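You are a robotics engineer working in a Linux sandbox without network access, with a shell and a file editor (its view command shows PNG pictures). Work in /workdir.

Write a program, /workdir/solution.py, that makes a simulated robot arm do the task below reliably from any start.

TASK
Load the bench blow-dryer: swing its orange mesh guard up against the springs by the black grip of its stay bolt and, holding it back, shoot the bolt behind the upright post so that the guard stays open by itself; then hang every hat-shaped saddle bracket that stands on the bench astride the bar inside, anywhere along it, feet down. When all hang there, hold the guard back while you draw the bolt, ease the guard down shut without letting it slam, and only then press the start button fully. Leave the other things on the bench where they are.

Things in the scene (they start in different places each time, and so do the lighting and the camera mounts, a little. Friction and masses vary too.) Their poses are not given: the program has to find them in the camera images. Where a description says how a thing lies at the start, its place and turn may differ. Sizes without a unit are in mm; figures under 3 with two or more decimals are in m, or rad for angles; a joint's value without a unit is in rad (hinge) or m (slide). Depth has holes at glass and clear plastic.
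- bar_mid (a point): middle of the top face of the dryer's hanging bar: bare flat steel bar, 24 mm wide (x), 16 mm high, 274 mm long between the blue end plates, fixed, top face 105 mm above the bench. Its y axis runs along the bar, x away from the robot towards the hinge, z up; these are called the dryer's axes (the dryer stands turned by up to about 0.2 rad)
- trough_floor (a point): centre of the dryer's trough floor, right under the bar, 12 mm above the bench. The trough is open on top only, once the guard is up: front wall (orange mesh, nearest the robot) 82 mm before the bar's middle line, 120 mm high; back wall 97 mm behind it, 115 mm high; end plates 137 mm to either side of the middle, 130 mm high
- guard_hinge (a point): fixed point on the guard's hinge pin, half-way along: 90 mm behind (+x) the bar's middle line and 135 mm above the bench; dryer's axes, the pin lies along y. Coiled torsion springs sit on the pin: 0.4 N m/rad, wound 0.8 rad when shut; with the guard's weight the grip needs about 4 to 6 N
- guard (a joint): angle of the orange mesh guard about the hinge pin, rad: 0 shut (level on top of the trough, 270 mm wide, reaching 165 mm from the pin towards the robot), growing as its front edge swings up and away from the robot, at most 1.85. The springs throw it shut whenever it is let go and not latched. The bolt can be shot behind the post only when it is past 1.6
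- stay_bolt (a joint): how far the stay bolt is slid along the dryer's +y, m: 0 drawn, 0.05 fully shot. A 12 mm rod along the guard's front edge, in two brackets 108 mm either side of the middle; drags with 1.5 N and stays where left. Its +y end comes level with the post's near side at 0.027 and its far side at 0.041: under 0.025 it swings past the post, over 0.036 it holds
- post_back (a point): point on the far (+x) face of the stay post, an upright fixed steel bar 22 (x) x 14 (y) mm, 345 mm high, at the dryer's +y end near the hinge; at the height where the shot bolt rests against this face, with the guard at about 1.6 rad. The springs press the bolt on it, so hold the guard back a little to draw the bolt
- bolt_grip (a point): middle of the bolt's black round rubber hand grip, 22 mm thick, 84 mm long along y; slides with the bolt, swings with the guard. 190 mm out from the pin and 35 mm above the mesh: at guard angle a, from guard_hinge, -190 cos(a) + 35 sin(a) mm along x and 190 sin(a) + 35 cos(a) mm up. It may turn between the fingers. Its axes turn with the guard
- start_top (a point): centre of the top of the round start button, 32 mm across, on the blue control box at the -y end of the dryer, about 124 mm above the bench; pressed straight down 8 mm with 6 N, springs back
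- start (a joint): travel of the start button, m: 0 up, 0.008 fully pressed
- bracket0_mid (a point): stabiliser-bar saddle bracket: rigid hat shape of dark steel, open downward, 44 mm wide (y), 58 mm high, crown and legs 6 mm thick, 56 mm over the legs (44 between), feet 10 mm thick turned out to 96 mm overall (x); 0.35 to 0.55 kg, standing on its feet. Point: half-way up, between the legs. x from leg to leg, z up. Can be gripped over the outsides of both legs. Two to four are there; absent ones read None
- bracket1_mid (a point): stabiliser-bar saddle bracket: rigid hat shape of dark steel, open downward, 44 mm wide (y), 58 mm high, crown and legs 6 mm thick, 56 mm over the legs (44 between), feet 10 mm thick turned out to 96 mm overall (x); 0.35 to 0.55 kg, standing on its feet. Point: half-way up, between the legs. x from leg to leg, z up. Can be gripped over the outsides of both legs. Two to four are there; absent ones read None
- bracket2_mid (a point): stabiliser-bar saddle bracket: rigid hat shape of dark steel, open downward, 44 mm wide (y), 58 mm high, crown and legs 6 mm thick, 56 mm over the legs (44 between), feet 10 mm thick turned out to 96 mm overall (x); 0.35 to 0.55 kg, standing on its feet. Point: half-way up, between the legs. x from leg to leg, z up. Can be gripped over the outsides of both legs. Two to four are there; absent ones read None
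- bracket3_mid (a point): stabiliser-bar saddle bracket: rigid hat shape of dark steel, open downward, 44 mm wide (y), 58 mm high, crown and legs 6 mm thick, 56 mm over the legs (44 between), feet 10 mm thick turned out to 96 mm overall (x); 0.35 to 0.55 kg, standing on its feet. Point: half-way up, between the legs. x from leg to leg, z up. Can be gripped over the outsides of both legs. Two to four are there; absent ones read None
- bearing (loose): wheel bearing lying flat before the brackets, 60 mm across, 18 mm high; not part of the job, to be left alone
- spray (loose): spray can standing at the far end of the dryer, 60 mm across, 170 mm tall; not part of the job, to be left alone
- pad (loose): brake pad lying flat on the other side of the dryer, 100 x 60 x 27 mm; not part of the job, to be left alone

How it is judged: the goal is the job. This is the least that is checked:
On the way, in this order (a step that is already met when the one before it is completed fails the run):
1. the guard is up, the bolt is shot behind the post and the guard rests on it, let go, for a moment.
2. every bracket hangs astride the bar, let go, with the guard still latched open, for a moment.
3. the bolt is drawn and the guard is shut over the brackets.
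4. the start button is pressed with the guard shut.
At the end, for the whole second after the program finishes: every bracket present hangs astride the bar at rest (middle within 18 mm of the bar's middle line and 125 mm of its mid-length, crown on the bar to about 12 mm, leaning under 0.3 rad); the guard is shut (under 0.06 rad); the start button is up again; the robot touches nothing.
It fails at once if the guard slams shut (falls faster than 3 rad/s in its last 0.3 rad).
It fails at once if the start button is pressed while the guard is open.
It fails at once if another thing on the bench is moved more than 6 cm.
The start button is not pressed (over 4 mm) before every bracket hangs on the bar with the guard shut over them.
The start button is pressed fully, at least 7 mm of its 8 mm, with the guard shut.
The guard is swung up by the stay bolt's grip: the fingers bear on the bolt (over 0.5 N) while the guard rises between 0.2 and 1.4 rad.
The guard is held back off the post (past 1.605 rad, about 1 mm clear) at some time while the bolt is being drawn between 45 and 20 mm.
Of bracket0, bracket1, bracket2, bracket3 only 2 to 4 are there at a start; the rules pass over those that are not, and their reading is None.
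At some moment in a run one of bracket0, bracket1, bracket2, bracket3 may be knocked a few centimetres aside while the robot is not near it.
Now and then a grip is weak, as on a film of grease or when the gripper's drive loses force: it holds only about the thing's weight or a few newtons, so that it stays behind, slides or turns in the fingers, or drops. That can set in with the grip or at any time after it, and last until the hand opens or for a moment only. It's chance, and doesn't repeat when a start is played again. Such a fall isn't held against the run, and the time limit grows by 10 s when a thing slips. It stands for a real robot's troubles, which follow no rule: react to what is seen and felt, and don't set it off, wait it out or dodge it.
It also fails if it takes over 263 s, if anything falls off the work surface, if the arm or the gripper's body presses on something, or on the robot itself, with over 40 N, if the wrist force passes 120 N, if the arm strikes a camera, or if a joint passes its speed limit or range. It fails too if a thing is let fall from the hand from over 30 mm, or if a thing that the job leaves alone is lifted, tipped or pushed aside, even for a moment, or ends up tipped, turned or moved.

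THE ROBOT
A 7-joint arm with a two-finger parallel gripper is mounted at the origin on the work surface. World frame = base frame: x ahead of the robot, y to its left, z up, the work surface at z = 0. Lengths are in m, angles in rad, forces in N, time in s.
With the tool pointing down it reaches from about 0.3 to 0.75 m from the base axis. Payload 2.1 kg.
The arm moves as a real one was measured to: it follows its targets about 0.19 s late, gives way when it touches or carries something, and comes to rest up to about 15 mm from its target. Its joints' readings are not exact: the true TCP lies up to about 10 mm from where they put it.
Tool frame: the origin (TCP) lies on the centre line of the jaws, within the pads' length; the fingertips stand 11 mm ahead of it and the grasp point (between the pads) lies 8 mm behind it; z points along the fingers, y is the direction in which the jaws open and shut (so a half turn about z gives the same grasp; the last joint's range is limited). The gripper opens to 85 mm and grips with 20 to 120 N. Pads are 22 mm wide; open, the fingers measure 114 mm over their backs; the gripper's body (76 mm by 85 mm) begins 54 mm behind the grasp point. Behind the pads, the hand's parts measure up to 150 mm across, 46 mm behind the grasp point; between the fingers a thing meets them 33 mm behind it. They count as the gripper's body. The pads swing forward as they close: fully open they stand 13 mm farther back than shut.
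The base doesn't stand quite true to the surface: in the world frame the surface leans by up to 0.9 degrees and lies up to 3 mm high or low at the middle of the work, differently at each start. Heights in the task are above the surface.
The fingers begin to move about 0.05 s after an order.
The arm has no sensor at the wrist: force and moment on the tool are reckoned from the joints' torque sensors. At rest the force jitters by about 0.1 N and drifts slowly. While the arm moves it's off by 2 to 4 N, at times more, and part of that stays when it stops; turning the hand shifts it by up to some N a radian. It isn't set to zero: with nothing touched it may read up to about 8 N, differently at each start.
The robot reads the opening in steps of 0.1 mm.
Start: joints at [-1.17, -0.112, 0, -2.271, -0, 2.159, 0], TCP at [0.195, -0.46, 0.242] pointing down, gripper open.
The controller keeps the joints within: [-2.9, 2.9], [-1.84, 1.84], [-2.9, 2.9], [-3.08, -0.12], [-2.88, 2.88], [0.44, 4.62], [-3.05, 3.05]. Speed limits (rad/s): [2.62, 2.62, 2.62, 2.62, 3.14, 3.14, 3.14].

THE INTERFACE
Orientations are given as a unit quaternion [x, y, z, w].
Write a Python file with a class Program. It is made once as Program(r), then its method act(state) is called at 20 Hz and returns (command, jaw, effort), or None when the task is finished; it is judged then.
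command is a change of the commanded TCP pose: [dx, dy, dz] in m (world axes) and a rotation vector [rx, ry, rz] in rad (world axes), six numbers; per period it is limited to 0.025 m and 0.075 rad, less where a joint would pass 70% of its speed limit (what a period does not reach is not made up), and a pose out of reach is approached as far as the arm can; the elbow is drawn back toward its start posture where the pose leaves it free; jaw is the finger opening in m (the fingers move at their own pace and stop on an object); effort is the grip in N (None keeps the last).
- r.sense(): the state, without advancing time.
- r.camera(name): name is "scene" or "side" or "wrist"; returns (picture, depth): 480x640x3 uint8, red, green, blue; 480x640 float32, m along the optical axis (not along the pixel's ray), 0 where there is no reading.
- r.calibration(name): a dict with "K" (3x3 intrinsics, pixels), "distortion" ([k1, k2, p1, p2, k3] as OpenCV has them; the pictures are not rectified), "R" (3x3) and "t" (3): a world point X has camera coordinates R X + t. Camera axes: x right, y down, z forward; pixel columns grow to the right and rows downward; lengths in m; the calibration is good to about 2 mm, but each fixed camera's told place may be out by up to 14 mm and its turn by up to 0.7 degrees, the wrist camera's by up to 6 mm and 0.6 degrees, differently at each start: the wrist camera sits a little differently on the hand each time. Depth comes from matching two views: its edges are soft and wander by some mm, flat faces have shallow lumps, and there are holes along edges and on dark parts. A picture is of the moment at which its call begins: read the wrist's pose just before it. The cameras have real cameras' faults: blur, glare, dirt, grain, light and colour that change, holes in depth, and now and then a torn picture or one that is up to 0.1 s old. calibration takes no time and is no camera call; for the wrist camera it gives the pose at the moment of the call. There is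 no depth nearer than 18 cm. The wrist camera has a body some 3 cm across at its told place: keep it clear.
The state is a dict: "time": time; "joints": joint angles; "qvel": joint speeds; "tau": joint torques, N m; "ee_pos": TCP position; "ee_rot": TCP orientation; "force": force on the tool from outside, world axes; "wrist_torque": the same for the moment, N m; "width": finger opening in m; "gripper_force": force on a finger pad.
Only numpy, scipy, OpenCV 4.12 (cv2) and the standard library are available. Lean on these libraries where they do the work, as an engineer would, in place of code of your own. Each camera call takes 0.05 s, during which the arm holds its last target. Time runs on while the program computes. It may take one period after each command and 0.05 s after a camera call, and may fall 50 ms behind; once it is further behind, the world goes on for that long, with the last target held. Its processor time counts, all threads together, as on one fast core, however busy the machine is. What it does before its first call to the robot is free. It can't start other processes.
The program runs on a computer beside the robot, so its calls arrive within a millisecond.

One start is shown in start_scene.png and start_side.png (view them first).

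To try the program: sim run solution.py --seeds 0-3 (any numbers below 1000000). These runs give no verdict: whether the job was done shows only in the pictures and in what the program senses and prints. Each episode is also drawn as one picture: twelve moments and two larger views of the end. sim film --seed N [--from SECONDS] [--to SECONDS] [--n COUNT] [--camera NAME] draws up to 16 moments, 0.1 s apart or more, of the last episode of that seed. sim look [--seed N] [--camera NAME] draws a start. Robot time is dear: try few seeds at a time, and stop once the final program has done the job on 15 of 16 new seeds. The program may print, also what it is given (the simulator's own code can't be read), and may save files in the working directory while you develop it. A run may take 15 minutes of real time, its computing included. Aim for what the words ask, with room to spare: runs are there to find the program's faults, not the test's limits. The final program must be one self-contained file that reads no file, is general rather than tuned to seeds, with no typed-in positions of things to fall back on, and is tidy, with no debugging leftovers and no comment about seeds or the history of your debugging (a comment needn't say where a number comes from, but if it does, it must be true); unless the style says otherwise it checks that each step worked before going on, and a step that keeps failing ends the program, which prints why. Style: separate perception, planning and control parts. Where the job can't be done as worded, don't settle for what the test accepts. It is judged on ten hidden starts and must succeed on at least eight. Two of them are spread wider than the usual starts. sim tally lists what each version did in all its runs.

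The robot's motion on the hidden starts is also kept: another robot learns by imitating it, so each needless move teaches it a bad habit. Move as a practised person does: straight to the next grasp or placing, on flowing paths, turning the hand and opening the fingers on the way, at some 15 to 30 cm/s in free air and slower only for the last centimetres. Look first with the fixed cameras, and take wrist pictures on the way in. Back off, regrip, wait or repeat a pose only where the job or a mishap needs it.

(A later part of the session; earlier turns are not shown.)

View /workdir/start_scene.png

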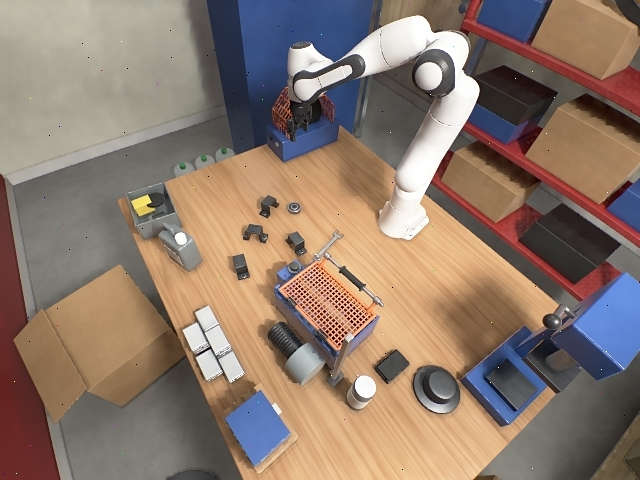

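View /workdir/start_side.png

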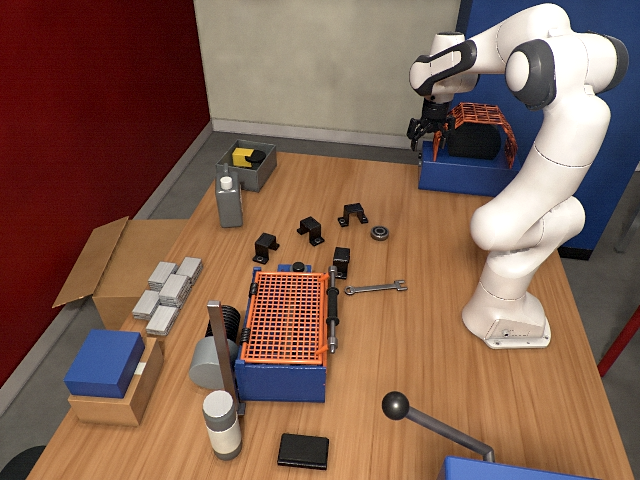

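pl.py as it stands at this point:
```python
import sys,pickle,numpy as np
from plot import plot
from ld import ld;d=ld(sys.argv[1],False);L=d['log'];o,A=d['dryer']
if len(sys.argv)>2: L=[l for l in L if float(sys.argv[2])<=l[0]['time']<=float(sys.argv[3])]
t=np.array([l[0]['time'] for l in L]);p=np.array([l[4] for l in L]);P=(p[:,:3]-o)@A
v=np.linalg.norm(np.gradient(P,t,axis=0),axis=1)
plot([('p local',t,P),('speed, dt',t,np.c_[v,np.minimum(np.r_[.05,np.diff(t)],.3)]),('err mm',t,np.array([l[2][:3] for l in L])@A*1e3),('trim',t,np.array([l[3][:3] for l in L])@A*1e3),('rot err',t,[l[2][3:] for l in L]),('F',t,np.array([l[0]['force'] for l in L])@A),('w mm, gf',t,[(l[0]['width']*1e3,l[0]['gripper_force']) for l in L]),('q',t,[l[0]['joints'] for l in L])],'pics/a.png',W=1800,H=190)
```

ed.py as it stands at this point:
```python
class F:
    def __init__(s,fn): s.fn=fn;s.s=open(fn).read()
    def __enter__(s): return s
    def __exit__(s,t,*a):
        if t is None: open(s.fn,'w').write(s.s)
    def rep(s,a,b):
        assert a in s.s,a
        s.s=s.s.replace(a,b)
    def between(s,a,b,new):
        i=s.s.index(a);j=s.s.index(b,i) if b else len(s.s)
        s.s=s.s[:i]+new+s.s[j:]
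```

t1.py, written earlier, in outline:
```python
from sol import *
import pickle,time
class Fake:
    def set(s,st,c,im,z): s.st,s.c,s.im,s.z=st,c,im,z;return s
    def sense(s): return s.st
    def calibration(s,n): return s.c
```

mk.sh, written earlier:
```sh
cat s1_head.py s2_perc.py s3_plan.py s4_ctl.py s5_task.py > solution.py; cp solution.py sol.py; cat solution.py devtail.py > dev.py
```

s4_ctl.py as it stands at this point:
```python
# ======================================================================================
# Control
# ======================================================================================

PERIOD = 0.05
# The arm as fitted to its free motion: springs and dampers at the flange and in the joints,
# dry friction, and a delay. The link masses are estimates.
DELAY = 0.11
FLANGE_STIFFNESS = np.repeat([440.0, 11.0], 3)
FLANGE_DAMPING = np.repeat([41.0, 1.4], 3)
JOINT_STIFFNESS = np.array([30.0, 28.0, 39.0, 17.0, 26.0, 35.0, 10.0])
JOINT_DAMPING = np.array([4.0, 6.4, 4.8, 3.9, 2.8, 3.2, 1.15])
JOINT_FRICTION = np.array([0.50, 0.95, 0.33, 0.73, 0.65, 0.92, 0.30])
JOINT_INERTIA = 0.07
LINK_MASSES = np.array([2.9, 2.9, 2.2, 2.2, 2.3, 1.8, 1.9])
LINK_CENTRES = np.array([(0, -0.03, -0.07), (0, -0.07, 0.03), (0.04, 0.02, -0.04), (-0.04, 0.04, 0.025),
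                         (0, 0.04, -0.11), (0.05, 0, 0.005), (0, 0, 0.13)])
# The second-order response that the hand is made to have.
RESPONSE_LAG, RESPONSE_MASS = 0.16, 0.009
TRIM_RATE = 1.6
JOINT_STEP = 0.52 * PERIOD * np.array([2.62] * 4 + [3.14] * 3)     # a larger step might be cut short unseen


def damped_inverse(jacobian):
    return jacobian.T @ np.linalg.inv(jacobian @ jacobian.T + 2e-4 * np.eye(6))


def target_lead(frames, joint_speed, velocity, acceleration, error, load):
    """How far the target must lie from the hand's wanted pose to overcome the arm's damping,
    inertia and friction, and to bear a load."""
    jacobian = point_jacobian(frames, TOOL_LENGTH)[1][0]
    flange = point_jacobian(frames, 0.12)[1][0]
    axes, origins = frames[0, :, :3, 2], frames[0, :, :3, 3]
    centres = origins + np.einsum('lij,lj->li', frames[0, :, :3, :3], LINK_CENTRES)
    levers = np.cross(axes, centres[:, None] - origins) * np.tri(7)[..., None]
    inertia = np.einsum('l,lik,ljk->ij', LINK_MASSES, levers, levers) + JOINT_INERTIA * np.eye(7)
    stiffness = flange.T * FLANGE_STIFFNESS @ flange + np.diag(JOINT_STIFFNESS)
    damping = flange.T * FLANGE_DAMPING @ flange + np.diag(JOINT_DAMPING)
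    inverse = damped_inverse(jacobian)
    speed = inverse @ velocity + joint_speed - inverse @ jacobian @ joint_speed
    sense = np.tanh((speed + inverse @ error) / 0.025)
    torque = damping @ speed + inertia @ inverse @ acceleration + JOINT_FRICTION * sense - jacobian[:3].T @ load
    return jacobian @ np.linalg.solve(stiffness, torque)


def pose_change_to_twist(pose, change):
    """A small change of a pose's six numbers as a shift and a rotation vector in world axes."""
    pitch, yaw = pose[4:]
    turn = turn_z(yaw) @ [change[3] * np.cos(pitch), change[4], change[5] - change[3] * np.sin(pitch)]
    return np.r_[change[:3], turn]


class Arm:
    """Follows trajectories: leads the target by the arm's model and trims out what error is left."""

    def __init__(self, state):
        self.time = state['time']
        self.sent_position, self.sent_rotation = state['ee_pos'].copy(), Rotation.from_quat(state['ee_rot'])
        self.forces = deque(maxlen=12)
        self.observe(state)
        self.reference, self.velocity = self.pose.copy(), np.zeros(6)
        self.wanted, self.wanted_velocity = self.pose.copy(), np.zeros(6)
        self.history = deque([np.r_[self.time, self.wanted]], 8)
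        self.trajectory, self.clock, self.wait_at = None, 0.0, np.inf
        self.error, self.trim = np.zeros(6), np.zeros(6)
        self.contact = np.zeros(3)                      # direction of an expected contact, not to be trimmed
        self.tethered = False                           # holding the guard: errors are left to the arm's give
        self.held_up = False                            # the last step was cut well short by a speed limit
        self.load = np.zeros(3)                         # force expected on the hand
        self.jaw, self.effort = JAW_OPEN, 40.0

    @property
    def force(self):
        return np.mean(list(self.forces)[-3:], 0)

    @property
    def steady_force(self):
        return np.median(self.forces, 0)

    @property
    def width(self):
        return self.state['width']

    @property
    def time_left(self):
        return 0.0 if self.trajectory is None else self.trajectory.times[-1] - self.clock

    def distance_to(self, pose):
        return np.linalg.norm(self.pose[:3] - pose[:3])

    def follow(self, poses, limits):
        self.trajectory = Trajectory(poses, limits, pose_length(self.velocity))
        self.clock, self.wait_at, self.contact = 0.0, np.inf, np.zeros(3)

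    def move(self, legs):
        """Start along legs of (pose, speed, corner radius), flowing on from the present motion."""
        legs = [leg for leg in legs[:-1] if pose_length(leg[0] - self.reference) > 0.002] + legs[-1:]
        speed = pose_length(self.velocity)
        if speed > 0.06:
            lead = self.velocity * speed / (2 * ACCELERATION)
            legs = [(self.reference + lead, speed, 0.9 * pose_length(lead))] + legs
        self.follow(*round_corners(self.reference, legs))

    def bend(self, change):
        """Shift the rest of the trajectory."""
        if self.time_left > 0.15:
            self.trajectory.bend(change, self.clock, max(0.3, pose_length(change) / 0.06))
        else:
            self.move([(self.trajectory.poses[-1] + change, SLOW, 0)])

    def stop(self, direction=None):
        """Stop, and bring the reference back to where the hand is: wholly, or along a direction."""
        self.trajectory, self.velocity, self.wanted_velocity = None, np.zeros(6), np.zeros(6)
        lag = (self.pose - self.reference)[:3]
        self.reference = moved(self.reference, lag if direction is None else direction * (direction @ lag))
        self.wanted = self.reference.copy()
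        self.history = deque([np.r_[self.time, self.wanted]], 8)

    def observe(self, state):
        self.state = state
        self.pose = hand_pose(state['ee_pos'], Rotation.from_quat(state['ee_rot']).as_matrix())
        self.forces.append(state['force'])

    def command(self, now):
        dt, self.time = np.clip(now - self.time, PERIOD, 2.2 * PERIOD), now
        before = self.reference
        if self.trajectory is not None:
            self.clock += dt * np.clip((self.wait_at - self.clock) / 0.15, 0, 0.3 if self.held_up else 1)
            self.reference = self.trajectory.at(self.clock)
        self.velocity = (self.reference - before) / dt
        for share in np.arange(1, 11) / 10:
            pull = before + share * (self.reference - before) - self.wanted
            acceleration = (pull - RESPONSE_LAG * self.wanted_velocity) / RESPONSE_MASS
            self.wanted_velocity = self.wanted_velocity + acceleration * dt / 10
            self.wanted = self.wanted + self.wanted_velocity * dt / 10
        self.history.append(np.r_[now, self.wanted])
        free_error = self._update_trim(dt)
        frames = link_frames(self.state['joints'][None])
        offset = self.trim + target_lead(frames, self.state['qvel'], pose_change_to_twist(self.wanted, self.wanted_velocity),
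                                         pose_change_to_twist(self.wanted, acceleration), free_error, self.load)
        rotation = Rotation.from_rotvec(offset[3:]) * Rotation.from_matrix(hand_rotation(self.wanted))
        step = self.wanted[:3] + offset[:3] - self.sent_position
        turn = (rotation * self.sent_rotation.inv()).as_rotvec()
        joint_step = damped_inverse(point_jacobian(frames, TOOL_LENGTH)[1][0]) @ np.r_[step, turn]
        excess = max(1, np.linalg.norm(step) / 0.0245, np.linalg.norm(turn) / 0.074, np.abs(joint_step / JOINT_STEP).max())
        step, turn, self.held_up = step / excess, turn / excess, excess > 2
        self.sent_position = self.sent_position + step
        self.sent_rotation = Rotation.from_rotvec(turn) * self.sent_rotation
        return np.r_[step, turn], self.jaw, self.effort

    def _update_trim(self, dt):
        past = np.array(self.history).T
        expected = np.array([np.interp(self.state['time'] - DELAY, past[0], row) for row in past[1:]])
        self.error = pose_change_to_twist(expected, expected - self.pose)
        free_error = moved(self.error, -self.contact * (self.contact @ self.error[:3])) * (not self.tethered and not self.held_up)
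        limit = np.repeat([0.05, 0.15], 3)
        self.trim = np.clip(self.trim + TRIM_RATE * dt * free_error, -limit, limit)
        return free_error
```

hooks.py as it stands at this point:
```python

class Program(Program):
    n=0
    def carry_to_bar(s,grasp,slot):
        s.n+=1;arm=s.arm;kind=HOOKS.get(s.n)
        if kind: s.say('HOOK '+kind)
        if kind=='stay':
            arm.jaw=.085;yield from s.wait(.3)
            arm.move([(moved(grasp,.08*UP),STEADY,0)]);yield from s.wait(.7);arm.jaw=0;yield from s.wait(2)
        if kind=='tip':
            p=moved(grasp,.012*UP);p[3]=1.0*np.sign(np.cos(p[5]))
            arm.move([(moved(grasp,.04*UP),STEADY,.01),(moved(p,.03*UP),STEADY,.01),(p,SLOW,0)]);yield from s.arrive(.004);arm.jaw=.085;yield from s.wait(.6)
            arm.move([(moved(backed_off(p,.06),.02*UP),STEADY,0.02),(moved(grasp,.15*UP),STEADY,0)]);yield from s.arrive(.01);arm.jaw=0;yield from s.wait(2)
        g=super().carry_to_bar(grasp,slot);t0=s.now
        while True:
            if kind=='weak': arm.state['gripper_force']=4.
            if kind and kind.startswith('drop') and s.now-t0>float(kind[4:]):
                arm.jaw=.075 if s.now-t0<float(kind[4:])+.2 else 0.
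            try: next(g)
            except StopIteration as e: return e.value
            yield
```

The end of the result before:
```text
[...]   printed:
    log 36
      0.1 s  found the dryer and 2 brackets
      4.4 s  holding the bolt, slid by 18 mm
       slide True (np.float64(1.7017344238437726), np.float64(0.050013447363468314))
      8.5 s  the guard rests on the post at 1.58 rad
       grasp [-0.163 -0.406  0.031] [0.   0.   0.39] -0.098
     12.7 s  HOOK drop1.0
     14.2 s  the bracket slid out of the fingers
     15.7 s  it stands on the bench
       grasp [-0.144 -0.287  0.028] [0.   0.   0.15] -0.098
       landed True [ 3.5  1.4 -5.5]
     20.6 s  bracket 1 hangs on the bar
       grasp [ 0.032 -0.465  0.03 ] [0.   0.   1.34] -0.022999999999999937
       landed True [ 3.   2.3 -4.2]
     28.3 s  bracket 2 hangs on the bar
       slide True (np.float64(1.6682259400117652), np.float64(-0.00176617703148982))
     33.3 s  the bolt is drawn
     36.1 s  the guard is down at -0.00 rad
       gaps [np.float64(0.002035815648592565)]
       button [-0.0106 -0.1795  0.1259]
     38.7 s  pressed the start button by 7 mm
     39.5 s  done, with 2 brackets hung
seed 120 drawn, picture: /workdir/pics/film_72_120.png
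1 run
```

```bash
cd /workdir && sim film --seed 119 --from 38.5 --to 58 --n 16 --camera side; python3 rl.py 37 36 63 | cut -c1-200
```

View /workdir/pics/b.png

```text
picture: /workdir/pics/part_11_119.png
38.73 [  38. -755.  218.] bolt None btn None bar None [] []
38.88 [  38. -755.  219.] bolt None btn None bar None [] []
46.19 [  37. -766.  214.] bolt None btn None bar None [] []
46.34 [  37. -766.  214.] bolt None btn None bar None [] []
54.67 [-125. -686.  110.] bolt None btn None bar None [] []
54.82 [-142. -691.  136.] bolt None btn None bar None [] []
54.97 [-155. -693.  166.] bolt None btn None bar None [array([ -67., -681.,   -7., -157.])] []
55.17 [-160. -692.  192.] bolt None btn None bar None [array([ -67., -680.,   -2., -155.])] []
55.37 [-147. -682.  194.] bolt None btn None bar None [array([ -64., -683.,   -6.,  156.])] []
55.57 [-124. -681.  202.] bolt None btn None bar None [array([ -63., -683.,   -4.,  152.])] []
55.77 [-106. -690.  208.] bolt None btn None bar None [array([ -59., -684.,   -4.,  156.])] []
55.97 [ -90. -691.  206.] bolt None btn None bar None [array([ -58., -683.,   -4.,  153.])] []
56.17 [ -73. -694.  200.] bolt None btn None bar None [array([ -60., -683.,   -3.,  155.])] []
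56.37 [ -54. -698.  182.] bolt None btn None bar None [array([ -53., -684.,  -11.,  157.])] []
56.52 [ -42. -702.  151.] bolt None btn None bar None [array([ -60., -684.,   -2.,  154.])] []
59.97 [  -5. -701.  209.] bolt None btn None bar None [array([ -50., -692.,   -1.,  142.])] []
60.12 [  -5. -701.  209.] bolt None btn None bar None [array([ -49., -691.,   -1.,  142.])] []
60.32 [  -5. -701.  209.] bolt None btn None bar None [array([ -49., -692.,   -1.,  142.])] []
60.52 [  -7. -703.  208.] bolt None btn None bar None [array([ -50., -692.,   -1.,  143.])] []
60.72 [ -19. -708.  192.] bolt None btn None bar None [array([ -50., -692.,   -1.,  144.])] []
60.87 [ -28. -710.  168.] bolt None btn None bar None [array([ -53., -692.,  -12.,  140.])] []
61.02 [ -29. -712.  140.] bolt None btn None bar None [array([ -50., -692.,   -1.,  142.])] []
```

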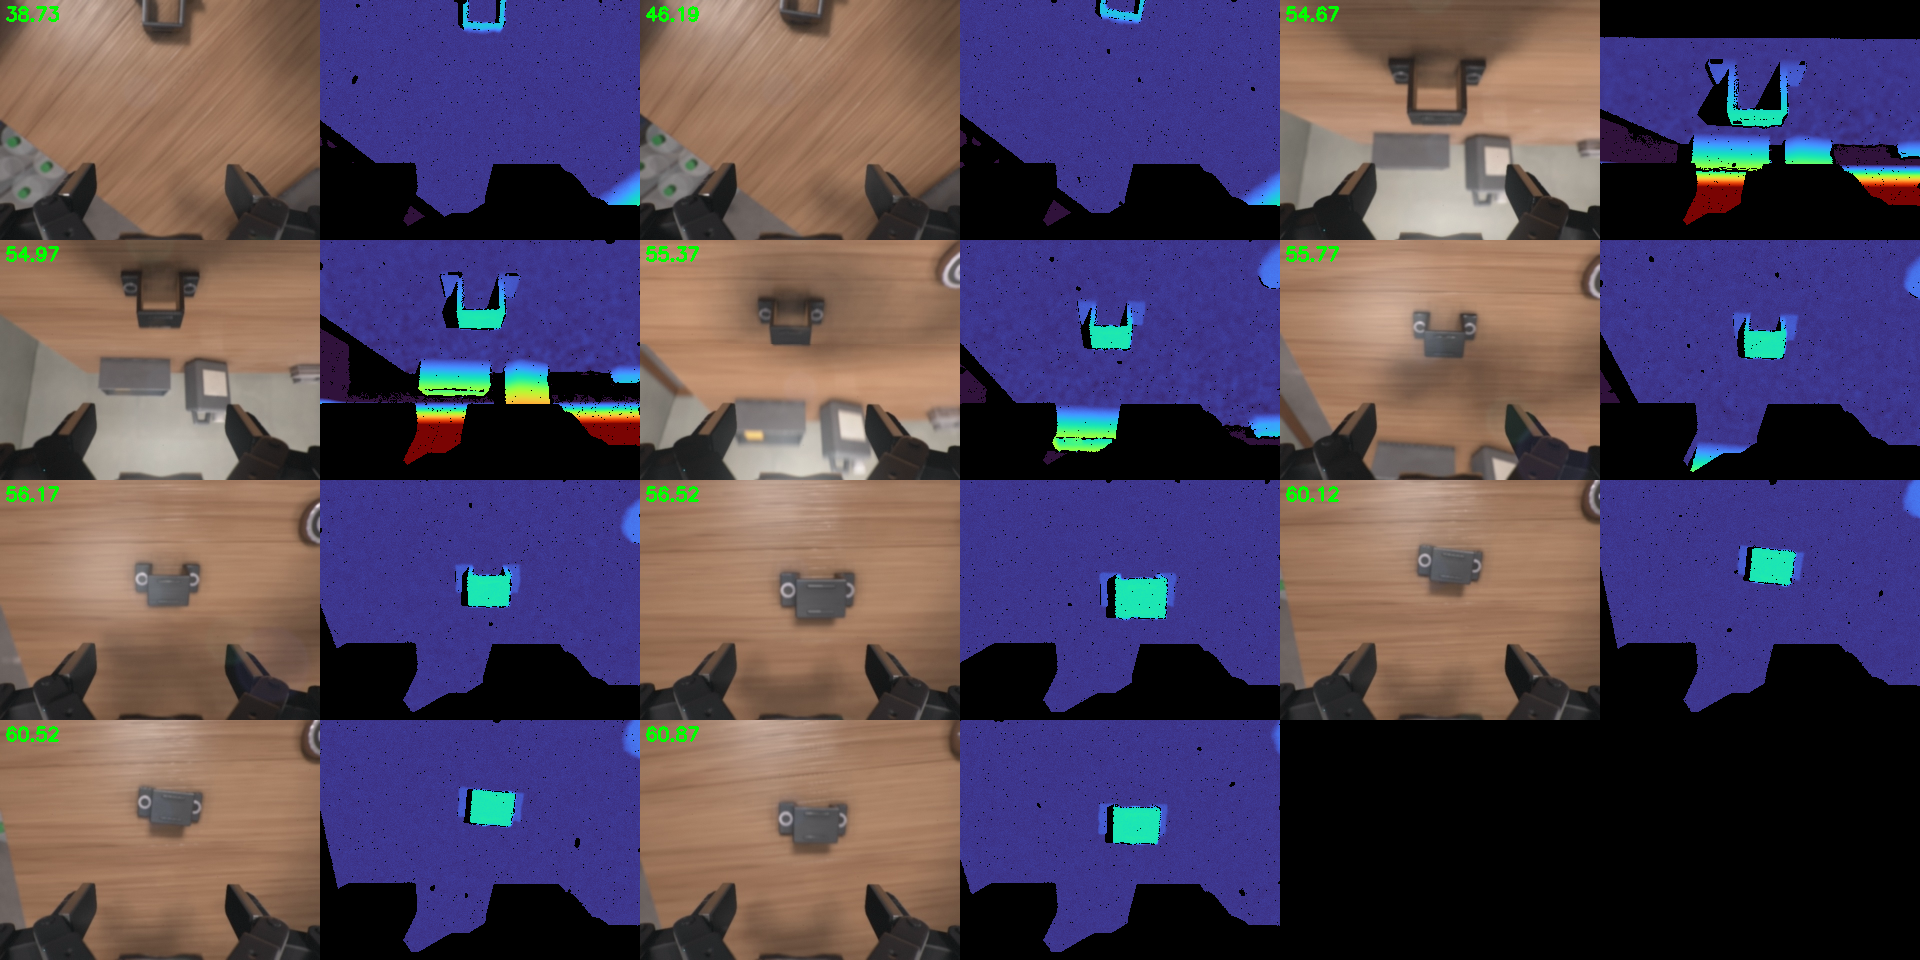

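```bash
cd /workdir && python3 pl.py 37 24 64
```

View /workdir/pics/a.png

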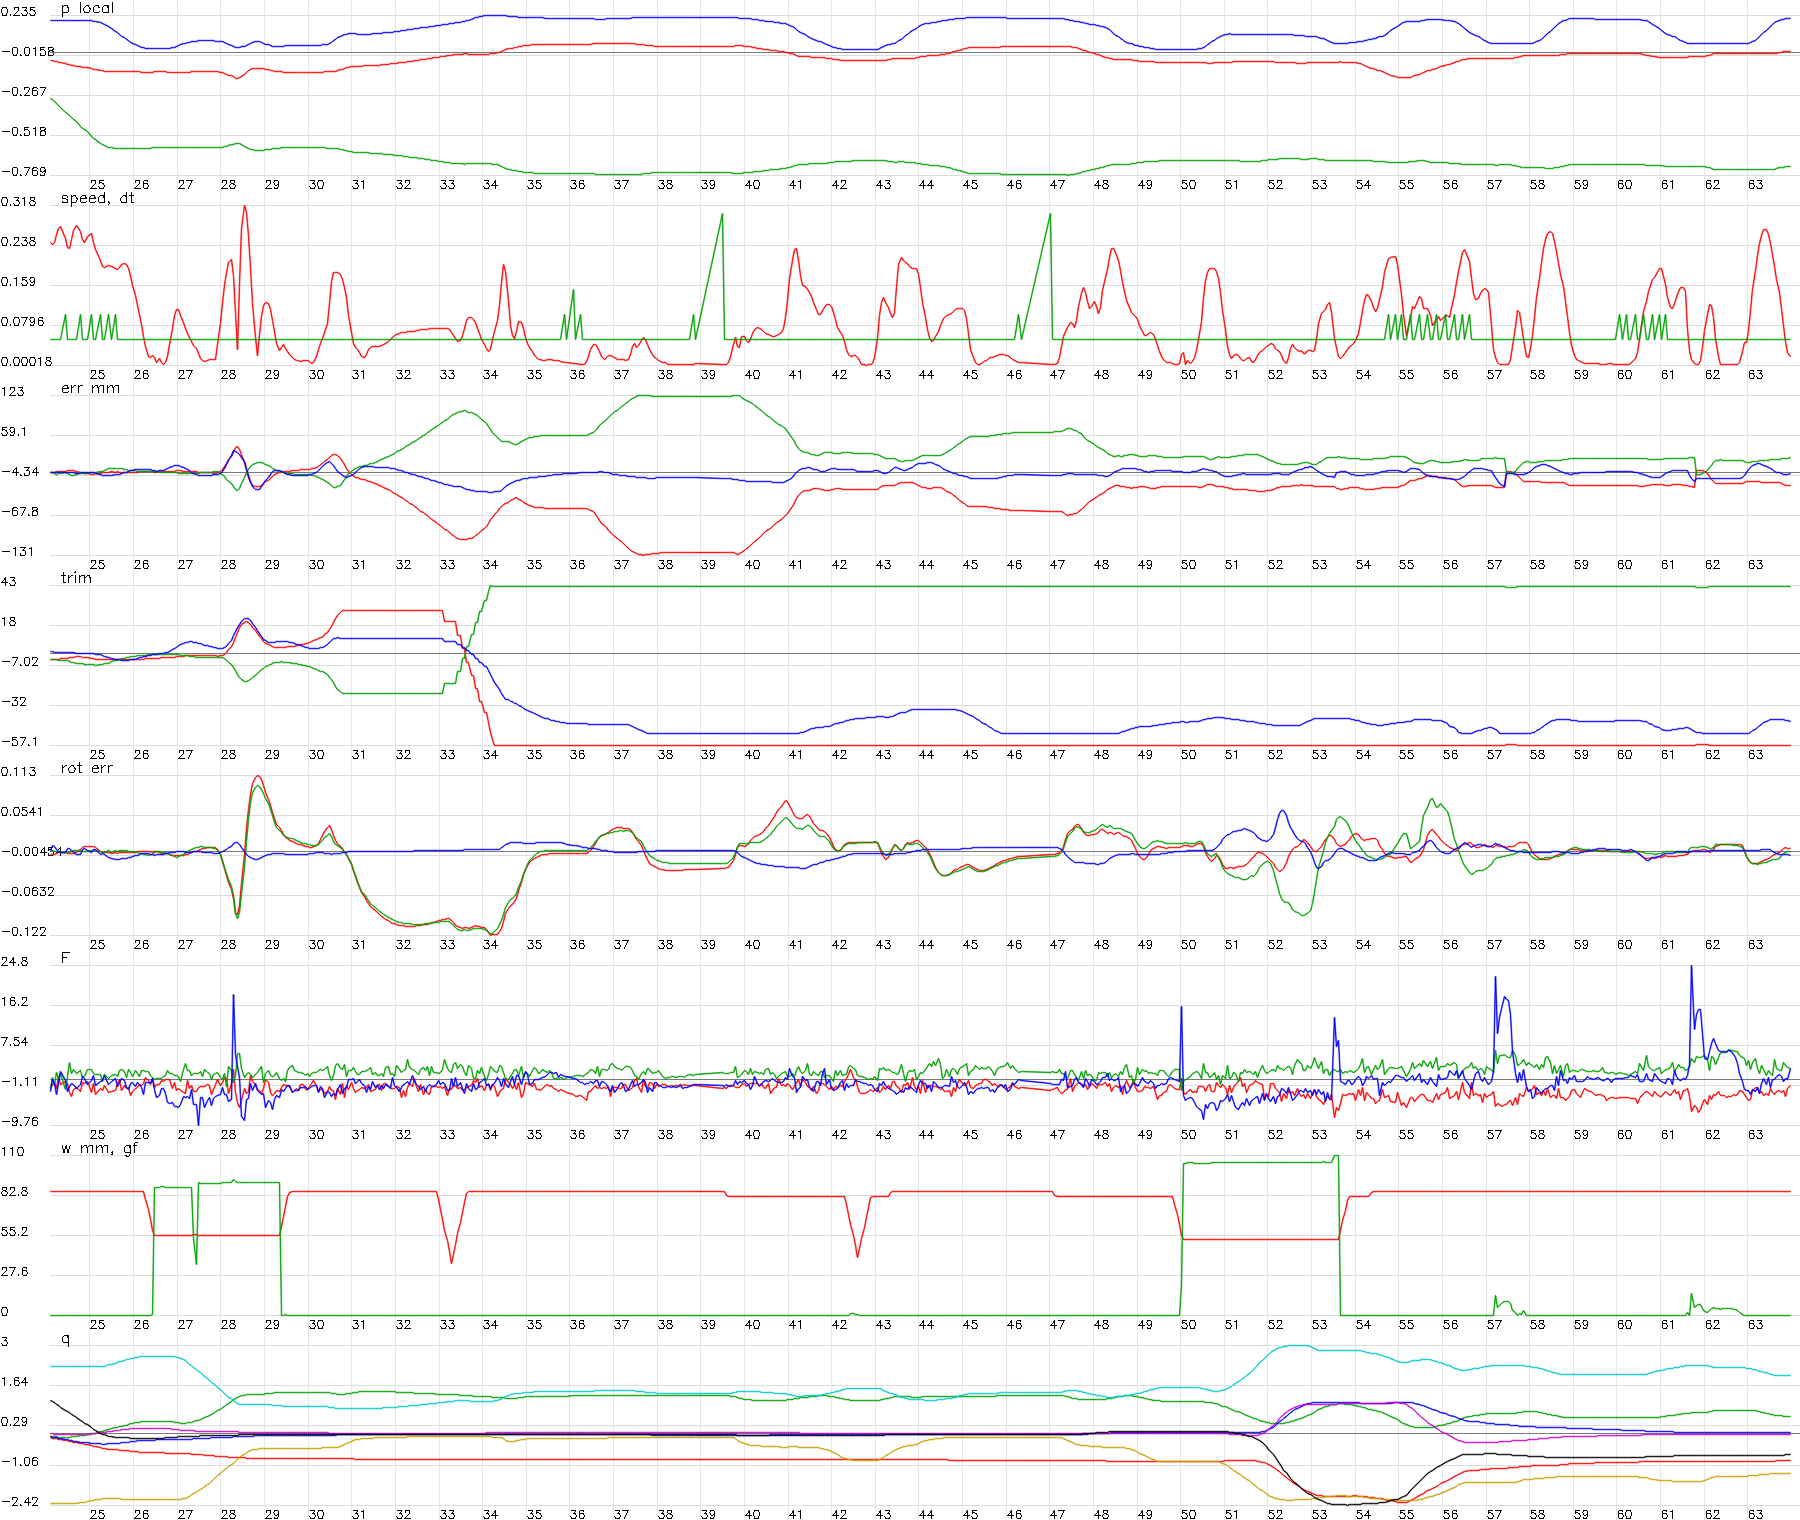

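```bash
cd /workdir && python3 - <<'E'
from ed import F
with F('s4_ctl.py') as f:
    f.rep('''        limit = np.repeat([0.05, 0.15], 3)
        self.trim = np.clip(self.trim + TRIM_RATE * dt * free_error, -limit, limit)
''','''        trim = self.trim + TRIM_RATE * dt * free_error
        self.trim = np.clip(trim, -TRIM_LIMIT, TRIM_LIMIT)
        if np.linalg.norm(self.force - self.idle_force - self.load) < 9:
            # So large an error with nothing in the way means that steps were lost: the target is elsewhere.
            self.sent_position = self.sent_position - (trim - self.trim)[:3]
            self.sent_rotation = Rotation.from_rotvec((self.trim - trim)[3:]) * self.sent_rotation
''')
    f.rep("TRIM_RATE = 1.6\n","TRIM_RATE, TRIM_LIMIT = 1.6, np.repeat([0.03, 0.12], 3)\n")
    f.rep("        self.forces = deque(maxlen=12)\n","        self.forces, self.idle_force = deque(maxlen=12), state['force']\n")
with F('hooks.py') as f:
    f.rep("p[3]=1.0*np.sign(np.cos(p[5]))","p[3]=-1.0*np.sign(turn_z(p[5])[:,1]@p[:3])*-SG")
E
sh mk.sh
python3 - <<'E'
from t1 import *
for r in (1,-1):
    p=np.array([.38,-.47,.04,r,0,.72]);print(r,hand_rotation(p)[:,2],turn_z(p[5])[:,1]@p[:3])
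E
```

```text
1 [-0.5549  0.6326 -0.5403] -0.6039148680453804
-1 [ 0.5549 -0.6326 -0.5403] -0.6039148680453804
```

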